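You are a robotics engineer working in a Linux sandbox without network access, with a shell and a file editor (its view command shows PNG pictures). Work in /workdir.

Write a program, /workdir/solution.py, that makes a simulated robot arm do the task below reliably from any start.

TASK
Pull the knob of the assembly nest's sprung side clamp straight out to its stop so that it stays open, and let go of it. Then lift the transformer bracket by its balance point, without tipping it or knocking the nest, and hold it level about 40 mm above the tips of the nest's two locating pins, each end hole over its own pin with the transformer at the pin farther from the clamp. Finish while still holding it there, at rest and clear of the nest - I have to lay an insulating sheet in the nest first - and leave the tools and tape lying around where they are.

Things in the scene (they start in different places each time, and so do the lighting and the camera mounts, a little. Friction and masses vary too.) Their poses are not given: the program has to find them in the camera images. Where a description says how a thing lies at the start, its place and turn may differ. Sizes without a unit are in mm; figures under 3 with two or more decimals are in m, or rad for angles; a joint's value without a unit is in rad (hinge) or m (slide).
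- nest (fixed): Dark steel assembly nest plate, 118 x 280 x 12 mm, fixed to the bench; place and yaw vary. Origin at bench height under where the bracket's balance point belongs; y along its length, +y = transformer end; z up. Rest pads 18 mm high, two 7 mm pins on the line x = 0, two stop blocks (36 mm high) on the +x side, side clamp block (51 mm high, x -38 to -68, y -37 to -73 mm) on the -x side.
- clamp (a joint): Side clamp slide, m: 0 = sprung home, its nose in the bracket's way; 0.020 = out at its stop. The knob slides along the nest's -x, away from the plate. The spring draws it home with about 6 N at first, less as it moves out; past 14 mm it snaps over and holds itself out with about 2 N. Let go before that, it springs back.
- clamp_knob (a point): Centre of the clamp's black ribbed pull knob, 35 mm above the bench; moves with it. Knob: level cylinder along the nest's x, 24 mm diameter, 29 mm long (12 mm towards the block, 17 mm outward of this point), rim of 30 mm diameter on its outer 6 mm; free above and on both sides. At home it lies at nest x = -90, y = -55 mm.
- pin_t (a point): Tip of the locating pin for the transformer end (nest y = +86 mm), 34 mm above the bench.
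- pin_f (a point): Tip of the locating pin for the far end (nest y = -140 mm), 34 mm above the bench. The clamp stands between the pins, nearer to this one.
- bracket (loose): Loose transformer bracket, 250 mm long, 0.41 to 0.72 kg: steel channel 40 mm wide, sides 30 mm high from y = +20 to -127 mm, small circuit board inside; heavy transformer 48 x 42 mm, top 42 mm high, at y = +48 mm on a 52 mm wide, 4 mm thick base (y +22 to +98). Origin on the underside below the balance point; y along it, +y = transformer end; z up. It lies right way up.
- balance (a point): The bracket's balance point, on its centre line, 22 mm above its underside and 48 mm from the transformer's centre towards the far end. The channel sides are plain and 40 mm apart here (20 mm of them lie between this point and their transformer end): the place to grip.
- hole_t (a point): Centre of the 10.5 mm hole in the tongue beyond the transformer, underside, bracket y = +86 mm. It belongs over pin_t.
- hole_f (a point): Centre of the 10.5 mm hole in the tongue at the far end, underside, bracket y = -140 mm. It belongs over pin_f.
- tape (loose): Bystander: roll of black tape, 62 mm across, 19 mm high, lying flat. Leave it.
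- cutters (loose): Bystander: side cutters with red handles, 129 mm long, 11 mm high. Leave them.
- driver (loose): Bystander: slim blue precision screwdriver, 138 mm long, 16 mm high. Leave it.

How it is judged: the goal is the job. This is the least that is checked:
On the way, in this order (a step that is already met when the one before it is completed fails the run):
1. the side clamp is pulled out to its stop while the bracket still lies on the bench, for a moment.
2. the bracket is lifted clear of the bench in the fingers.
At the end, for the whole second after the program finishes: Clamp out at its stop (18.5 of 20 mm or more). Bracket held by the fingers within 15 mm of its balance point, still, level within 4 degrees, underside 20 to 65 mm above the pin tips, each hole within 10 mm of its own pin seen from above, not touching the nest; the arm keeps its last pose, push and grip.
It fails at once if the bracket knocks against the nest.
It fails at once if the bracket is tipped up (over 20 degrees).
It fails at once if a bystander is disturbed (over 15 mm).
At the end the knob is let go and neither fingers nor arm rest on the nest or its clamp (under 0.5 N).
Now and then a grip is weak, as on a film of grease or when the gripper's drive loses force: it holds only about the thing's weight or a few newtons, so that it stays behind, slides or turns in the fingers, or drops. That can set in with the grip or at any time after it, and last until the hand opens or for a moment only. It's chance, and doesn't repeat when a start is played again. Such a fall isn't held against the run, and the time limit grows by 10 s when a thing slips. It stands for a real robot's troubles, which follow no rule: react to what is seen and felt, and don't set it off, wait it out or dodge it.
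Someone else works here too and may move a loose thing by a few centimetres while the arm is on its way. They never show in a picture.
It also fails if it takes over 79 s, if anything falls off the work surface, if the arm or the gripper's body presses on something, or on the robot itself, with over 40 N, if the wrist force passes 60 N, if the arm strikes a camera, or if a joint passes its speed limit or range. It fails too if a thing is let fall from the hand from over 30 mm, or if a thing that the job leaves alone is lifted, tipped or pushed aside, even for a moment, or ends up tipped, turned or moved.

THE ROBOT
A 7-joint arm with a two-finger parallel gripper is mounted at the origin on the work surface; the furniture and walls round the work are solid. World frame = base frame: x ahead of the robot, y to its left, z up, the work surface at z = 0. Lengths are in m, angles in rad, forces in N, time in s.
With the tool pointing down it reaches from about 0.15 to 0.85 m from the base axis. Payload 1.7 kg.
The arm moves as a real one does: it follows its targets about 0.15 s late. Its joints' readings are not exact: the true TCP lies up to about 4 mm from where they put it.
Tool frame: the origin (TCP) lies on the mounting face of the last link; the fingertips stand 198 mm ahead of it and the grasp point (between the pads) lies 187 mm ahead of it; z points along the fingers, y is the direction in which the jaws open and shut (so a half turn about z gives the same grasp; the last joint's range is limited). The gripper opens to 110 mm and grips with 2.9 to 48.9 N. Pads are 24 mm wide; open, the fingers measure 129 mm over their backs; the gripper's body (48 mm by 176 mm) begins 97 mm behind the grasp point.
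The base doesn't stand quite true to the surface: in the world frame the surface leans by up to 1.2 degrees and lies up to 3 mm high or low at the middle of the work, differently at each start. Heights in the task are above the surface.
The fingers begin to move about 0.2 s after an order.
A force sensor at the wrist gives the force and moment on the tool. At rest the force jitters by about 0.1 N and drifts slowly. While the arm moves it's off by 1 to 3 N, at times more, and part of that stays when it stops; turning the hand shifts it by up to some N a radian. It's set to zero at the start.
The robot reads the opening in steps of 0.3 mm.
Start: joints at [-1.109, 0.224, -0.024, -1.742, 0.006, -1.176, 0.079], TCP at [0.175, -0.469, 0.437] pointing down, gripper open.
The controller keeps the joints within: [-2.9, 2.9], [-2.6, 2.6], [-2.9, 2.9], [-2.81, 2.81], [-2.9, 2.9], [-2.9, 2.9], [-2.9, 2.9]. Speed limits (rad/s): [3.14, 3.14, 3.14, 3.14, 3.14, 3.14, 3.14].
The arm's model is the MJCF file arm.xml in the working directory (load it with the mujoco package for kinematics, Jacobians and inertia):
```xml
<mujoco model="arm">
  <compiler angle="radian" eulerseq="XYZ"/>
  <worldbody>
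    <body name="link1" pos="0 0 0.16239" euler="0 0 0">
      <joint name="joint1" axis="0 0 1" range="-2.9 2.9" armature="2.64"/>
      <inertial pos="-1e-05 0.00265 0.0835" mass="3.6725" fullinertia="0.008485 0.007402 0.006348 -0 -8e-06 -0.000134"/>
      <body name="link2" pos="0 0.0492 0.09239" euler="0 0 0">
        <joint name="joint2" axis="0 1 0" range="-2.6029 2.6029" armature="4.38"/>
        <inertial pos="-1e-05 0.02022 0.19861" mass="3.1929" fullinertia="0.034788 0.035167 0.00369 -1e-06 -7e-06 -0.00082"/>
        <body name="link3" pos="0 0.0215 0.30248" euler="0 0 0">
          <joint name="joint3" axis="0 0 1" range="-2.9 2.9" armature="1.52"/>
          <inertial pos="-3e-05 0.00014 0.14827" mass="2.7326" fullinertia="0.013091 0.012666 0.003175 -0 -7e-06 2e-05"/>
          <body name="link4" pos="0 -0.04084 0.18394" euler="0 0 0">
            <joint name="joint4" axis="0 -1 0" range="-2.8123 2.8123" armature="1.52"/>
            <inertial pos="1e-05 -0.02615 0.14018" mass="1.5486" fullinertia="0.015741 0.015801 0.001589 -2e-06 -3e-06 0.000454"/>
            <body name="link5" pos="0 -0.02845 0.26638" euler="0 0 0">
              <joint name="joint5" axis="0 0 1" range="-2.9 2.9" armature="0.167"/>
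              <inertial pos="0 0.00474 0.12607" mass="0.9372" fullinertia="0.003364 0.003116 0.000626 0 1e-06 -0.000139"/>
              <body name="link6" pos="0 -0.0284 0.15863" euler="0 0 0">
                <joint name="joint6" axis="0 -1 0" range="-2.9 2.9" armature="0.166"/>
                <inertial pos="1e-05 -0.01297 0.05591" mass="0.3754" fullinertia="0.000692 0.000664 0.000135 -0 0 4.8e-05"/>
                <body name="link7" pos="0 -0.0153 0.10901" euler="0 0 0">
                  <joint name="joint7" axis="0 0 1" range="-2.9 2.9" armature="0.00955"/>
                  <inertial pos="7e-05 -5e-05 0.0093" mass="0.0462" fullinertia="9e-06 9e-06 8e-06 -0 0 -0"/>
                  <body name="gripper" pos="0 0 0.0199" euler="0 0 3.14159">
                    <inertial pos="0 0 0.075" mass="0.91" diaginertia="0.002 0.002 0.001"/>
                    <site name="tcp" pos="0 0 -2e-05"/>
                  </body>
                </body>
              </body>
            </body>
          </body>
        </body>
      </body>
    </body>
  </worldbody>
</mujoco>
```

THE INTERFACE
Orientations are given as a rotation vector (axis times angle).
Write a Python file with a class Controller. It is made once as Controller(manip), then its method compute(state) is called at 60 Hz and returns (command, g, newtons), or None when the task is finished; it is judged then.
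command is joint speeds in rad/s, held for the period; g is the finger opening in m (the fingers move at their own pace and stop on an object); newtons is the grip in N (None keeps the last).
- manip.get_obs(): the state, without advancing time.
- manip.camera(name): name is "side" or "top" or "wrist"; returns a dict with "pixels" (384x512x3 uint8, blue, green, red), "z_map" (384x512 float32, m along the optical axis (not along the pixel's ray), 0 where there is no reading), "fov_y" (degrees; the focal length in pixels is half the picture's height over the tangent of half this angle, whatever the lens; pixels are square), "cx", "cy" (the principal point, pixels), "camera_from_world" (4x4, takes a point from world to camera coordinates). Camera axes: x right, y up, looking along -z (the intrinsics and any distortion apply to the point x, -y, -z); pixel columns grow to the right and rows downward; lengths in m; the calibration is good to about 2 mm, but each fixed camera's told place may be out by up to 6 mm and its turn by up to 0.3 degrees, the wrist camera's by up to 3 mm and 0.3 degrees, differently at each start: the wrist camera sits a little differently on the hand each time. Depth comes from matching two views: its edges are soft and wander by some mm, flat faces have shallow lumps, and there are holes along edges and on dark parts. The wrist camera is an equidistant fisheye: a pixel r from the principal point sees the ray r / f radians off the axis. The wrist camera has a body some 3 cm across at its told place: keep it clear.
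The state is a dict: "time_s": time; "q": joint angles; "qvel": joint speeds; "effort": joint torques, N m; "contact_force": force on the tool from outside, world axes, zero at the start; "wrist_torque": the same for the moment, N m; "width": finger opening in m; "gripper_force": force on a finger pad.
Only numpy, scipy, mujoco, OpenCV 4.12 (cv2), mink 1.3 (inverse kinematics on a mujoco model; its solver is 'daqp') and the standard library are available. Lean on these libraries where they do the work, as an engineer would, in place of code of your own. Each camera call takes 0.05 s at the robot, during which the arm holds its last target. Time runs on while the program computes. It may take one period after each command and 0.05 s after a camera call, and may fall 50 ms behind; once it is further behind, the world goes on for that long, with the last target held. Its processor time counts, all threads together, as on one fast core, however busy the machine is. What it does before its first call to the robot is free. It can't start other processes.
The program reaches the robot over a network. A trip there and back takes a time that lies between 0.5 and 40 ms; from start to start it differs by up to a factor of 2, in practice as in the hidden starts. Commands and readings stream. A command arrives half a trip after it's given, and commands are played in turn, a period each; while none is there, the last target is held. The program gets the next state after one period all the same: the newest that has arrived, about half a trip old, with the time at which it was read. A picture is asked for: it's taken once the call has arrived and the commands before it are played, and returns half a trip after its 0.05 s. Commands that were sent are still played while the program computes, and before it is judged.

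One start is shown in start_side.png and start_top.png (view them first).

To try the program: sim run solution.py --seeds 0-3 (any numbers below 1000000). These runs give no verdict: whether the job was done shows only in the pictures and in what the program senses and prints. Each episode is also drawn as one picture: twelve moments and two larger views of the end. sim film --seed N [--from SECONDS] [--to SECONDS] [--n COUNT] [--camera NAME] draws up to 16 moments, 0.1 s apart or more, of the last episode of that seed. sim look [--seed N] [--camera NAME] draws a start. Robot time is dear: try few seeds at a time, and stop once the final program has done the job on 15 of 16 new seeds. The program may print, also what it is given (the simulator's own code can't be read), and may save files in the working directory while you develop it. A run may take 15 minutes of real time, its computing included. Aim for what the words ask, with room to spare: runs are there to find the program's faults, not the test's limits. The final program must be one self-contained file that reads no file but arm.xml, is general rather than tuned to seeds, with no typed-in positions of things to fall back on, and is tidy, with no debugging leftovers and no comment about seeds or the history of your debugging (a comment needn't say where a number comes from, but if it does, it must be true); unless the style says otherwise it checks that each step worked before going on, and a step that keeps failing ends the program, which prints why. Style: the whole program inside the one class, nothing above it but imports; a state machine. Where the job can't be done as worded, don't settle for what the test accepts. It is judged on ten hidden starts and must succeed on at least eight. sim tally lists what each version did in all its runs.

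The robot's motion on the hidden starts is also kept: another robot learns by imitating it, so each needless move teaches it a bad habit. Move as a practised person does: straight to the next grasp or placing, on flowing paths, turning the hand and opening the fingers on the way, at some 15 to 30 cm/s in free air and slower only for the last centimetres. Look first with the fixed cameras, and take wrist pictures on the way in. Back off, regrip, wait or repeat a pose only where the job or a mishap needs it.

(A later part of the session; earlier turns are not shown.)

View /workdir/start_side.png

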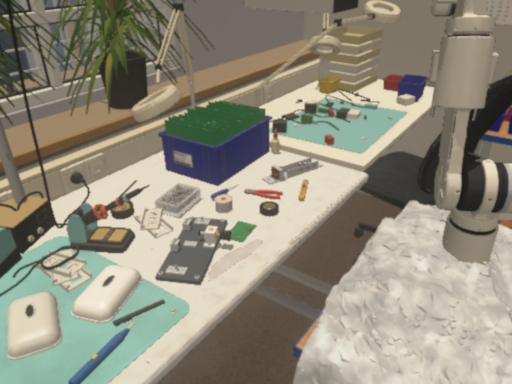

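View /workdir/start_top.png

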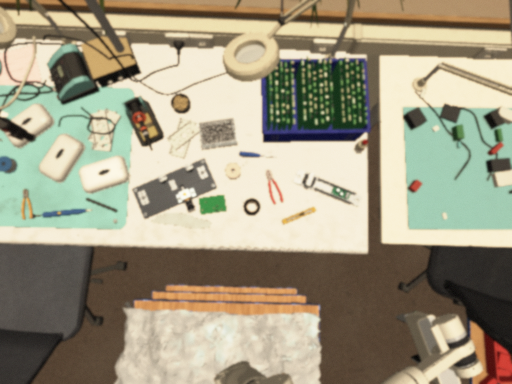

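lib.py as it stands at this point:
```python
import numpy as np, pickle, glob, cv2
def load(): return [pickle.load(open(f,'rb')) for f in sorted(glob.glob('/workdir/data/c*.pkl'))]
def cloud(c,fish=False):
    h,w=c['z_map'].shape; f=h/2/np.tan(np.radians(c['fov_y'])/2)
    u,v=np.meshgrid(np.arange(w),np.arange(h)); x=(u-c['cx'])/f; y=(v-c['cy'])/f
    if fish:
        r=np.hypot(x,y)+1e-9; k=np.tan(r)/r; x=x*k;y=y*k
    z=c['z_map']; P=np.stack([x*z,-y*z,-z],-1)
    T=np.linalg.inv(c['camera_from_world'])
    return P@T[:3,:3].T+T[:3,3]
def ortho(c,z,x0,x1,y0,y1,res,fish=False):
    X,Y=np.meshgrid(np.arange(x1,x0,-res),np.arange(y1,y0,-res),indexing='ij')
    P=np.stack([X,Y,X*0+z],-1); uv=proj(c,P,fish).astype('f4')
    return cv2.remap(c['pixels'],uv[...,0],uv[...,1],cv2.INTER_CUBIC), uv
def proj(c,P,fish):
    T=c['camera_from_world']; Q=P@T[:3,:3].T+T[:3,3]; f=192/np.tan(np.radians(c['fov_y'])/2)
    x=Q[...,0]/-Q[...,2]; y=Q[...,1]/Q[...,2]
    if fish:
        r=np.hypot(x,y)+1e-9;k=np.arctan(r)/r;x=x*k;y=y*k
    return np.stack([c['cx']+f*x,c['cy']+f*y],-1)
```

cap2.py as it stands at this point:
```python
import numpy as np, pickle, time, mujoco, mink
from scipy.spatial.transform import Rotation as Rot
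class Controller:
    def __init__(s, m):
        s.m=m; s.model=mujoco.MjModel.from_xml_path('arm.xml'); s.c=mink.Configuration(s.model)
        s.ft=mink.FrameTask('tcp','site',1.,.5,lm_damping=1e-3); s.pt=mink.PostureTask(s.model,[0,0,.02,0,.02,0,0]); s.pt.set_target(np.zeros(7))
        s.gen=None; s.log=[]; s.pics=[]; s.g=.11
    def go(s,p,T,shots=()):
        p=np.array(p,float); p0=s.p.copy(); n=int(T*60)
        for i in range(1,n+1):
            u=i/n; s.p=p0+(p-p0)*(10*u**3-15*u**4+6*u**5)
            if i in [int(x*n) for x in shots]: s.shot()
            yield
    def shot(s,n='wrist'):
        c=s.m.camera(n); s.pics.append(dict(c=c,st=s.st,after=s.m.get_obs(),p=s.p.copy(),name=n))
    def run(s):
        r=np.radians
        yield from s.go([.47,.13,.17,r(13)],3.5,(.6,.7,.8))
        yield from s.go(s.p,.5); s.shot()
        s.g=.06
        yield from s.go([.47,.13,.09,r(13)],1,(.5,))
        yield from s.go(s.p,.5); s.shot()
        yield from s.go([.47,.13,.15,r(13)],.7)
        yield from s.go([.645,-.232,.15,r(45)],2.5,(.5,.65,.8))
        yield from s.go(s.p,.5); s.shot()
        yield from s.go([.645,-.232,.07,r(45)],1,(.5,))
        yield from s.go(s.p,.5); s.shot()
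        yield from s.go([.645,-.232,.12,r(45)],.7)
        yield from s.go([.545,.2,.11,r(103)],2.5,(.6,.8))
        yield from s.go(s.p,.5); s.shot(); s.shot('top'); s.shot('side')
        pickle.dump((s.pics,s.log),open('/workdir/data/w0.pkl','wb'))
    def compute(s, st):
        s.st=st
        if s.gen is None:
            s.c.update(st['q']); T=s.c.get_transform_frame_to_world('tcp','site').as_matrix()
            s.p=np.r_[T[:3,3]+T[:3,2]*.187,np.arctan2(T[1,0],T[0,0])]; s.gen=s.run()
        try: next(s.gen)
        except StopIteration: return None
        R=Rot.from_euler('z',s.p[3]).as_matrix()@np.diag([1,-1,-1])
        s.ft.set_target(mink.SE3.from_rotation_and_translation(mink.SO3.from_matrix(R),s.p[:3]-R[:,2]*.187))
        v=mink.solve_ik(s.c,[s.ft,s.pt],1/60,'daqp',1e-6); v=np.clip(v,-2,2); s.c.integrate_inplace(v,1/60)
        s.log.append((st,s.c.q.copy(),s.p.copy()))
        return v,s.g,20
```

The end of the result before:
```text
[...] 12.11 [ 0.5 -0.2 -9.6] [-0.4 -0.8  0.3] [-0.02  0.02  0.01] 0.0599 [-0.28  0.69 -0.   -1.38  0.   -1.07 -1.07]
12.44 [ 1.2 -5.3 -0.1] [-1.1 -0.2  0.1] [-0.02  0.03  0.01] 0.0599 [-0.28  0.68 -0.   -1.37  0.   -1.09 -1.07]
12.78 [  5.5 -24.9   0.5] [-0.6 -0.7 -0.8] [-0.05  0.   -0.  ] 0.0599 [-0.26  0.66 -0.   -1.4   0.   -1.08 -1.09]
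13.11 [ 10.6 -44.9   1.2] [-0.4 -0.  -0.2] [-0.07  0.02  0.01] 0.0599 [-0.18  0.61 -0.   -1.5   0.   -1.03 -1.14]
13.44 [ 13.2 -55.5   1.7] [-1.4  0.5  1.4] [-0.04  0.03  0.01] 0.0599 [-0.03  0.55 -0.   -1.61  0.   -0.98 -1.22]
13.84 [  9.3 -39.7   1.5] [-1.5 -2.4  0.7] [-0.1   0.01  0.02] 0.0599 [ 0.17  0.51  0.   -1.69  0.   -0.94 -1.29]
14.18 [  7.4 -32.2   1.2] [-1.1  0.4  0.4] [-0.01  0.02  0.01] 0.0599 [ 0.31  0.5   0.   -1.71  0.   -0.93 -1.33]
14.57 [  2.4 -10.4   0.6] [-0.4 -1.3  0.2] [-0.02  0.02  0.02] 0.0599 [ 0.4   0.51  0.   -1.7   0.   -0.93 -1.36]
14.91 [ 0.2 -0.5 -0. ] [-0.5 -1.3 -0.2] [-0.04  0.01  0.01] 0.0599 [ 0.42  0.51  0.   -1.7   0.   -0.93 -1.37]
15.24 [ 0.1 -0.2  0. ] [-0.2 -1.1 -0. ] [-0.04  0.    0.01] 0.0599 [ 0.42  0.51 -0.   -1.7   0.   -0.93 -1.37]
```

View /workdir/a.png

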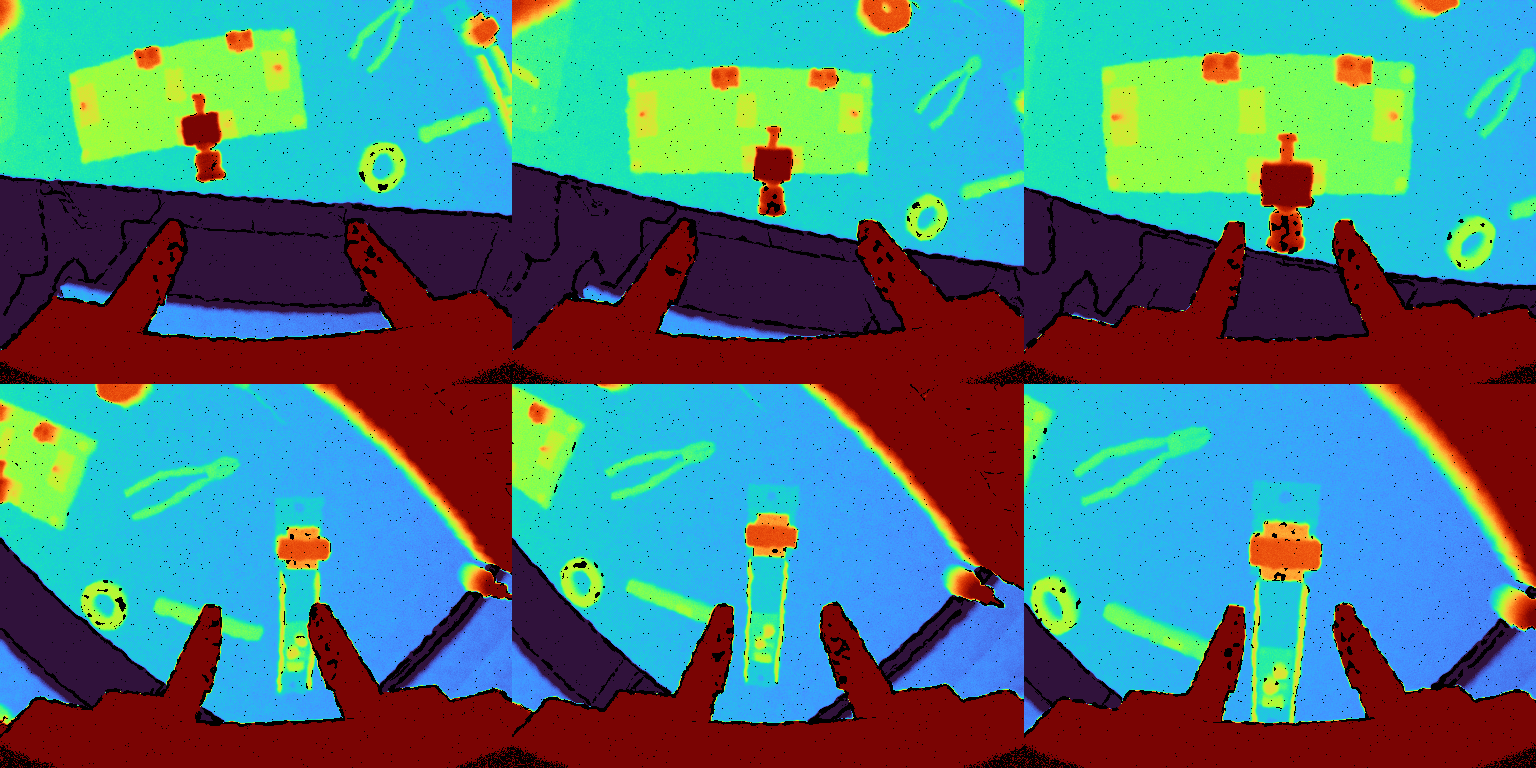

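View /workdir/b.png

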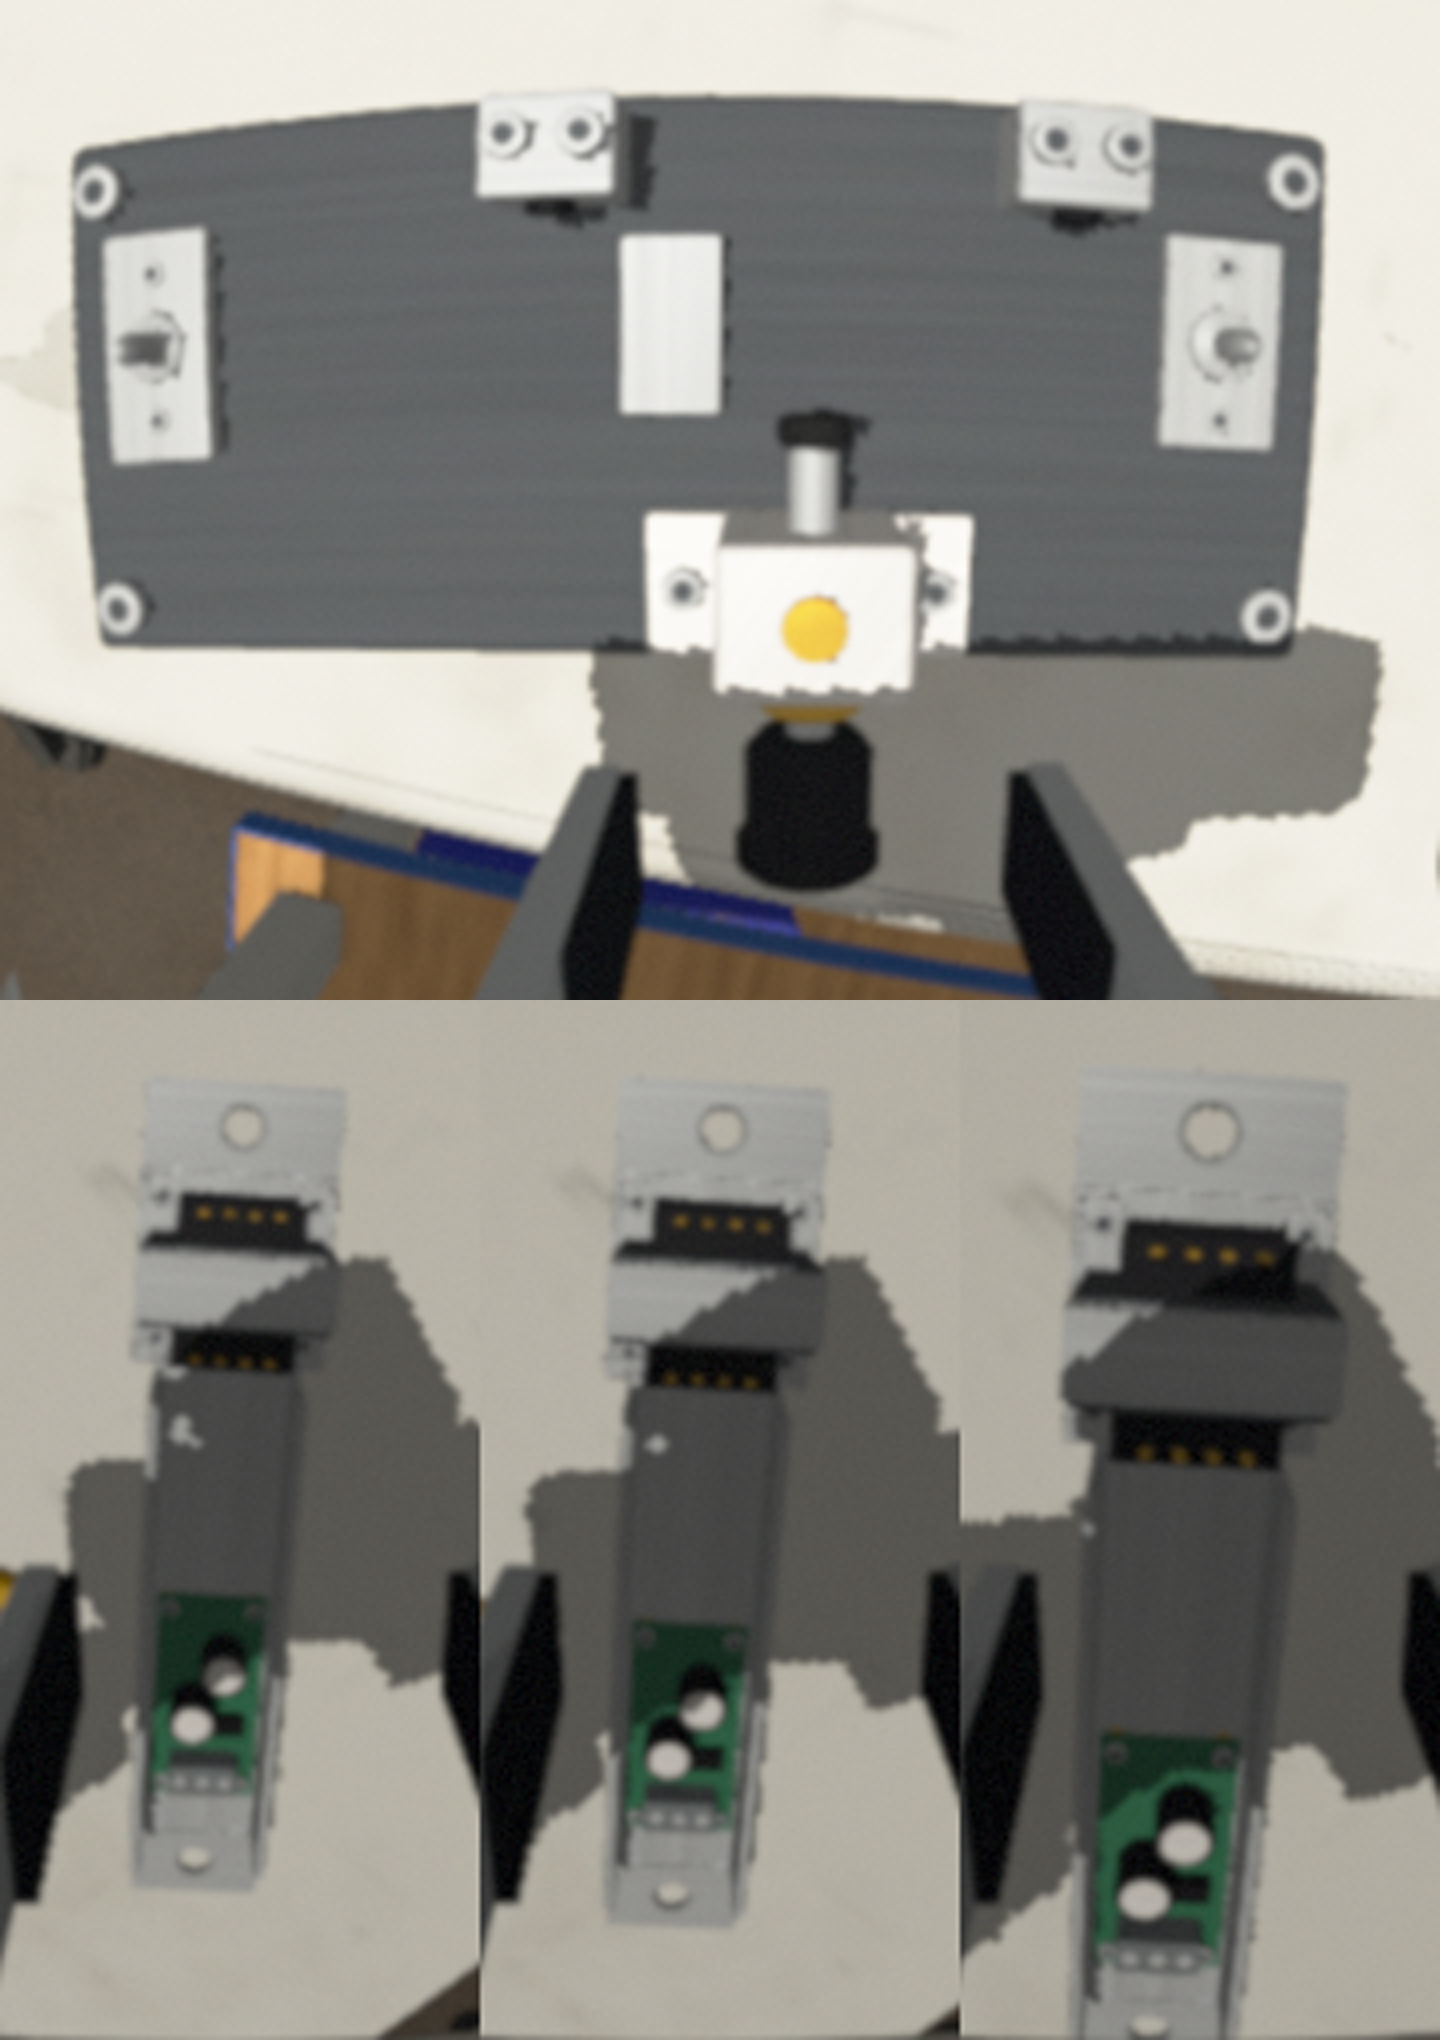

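```bash
cd /workdir; cat >> lib.py <<'E'
def plane(P,c):
    k=(abs(P[...,2])<.012)&(c['z_map']>0)&(c['pixels'].min(-1)>140)
    Q=P[k]; A=np.c_[Q[:,:2],np.ones(len(Q))]; w=np.ones(len(Q),bool)
    for _ in range(5):
        co=np.linalg.lstsq(A[w],Q[w,2],rcond=None)[0]; r=Q[:,2]-A@co; w=abs(r)<2.5*r[w].std()
    return co
def scat(Q,xr,yr,s,lo=-3,hi=55,ax=(0,1,2),grid=10):
    im=np.zeros((int((xr[1]-xr[0])*s),int((yr[1]-yr[0])*s),3),'u1')
    for x in range(xr[0],xr[1],grid): cv2.line(im,(0,int((xr[1]-x)*s)),(im.shape[1],int((xr[1]-x)*s)),(70,70,70))
    for y in range(yr[0],yr[1],grid): cv2.line(im,(int((y-yr[0])*s),0),(int((y-yr[0])*s),im.shape[0]),(70,70,70))
    Q=Q[np.argsort(Q[:,ax[2]])]
    col=cv2.applyColorMap(np.clip((Q[:,ax[2]]-lo)/(hi-lo)*255,0,255).astype('u1')[:,None],cv2.COLORMAP_TURBO)[:,0]
    i=((xr[1]-Q[:,ax[0]])*s).astype(int);j=((Q[:,ax[1]]-yr[0])*s).astype(int);k=(i>=0)&(j>=0)&(i<im.shape[0]-1)&(j<im.shape[1]-1)
    for a in(0,1):
        for b in (0,1): im[i[k]+a,j[k]+b]=col[k]
    for x in range(xr[0],xr[1],grid): cv2.putText(im,str(x),(0,int((xr[1]-x)*s)+4),0,.4,(255,255,255))
    for y in range(yr[0],yr[1],2*grid): cv2.putText(im,str(y),(int((y-yr[0])*s)-10,10),0,.4,(255,255,255))
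    return im
E
python - <<'E'
from lib import *
p,l=pickle.load(open('data/w0.pkl','rb'))
def H(i):
    c=p[i]['c']; P=cloud(c,True); co=plane(P,c); P=P[c['z_map']>0]; P[:,2]-=P[:,:2]@co[:2]+co[2]; return P[(P[:,2]>-.01)&(P[:,2]<.058)]*1000
def loc(P,o,a):
    R=np.array([[np.cos(a),-np.sin(a)],[np.sin(a),np.cos(a)]]); return np.c_[(P[:,:2]-o)@R,P[:,2]]
P=H(5); Q=loc(P,[470,130],.227); k=(abs(Q[:,2]-12)<2)&(Q[:,0]>20)&(Q[:,0]<170)&(Q[:,1]>-125)&(Q[:,1]<190)
r=cv2.minAreaRect(P[k,:2].astype('f4'));print(r)
a=np.radians(r[2]%90); k=(P[:,2]>49)&(np.hypot(*(P[:,:2]-[505,138]).T)<30); b=P[k,:2].mean(0)
o=b-np.array([[np.cos(a),-np.sin(a)],[np.sin(a),np.cos(a)]])@[-53,-55];print(o,np.degrees(a))
N=np.vstack([loc(H(i),o,a) for i in (3,4,5)])
im1=scat(N,(-120,70),(-180,130),5); im2=scat(N,(-10,60),(-180,130),5,ax=(2,1,0),lo=-110,hi=60)
im3=scat(N[abs(N[:,1]+55)<4],(-10,60),(-180,130),5,ax=(2,0,1),lo=-70,hi=-40)
cv2.imwrite('a.png',np.vstack([im1,im2,im3]))
P=H(11);k=(P[:,2]>39)&(np.hypot(*(P[:,:2]-[680,-200]).T)<50); t=P[k,:2].mean(0); a=np.radians(-45-1.6); o=t-48*np.array([-np.sin(a),np.cos(a)]);print(o)
B=np.vstack([loc(H(i),o,a) for i in (9,10,11)]); B=B[abs(B[:,0])<40]
cv2.imwrite('b.png',np.vstack([scat(B,(-40,40),(-180,130),5),scat(B[abs(B[:,0])<14],(-10,60),(-180,130),5,ax=(2,1,0),lo=-30,hi=30),scat(B[abs(B[:,1]+30)<20],(-10,60),(-180,130),5,ax=(2,0,1),lo=-50,hi=0)]))
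import mujoco
m=mujoco.MjModel.from_xml_path('arm.xml'); da=mujoco.MjData(m)
ims=[]
for d in load():
    da.qpos[:]=d['st']['q']; mujoco.mj_kinematics(m,da)
    c=d['wrist'];P=cloud(c,True)[c['z_map']>0]; Q=(P-da.site_xpos[0])@da.site_xmat[0].reshape(3,3)*1000; Q=Q[Q[:,2]<230]
    F=Q[(Q[:,2]>150)&(Q[:,2]<185)]
    o=[]
    for s in(-1,1):
        G=F[F[:,1]*s>0]; a=G[(abs(G[:,0])<6)]; o+=[np.median(a[:,1]),np.median(G[abs(G[:,1]-np.median(a[:,1])-s*6)<2,0])]
    print(np.round(o,1),round((o[0]+o[2])/2,1),round((o[1]+o[3])/2,1))
    if len(ims)<2: ims.append(np.hstack([scat(Q,(60,220),(-100,100),4,ax=(2,1,0),lo=-20,hi=30),scat(Q,(60,220),(-40,40),4,ax=(2,0,1),lo=-70,hi=70),scat(Q[Q[:,2]>130],(-80,80),(-100,100),4,lo=130,hi=200)]))
cv2.imwrite('c.png',np.vstack(ims))
E
```

View /workdir/a.png

View /workdir/b.png

View /workdir/c.png

```text
((536.5969848632812, 173.58596801757812), (109.38102722167969, 276.79833984375), 13.0035400390625)
[536.81007117 201.83232402] 13.0035400390625
[ 638.32270962 -235.43267704]
[-53.1  11.7  56.5  11.7] 1.7 11.7
[-53.9  10.2  56.4  10.2] 1.3 10.2
[-53.9  12.9  55.6  12.7] 0.8 12.8
[-55.8  11.   53.6  11.1] -1.1 11.1
[-54.   12.9  55.7  13.2] 0.9 13.0
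[-54.   14.5  57.1  14.1] 1.6 14.3
[-53.6  12.3  57.   12.3] 1.7 12.3
[-55.1  11.8  55.6  12.2] 0.2 12.0
[-55.6  11.8  54.9  11.5] -0.3 11.6
[-56.   11.   53.7  10.9] -1.2 11.0
[-52.8  12.7  56.8  12.5] 2.0 12.6
[-53.   10.2  56.6  10.2] 1.8 10.2
```

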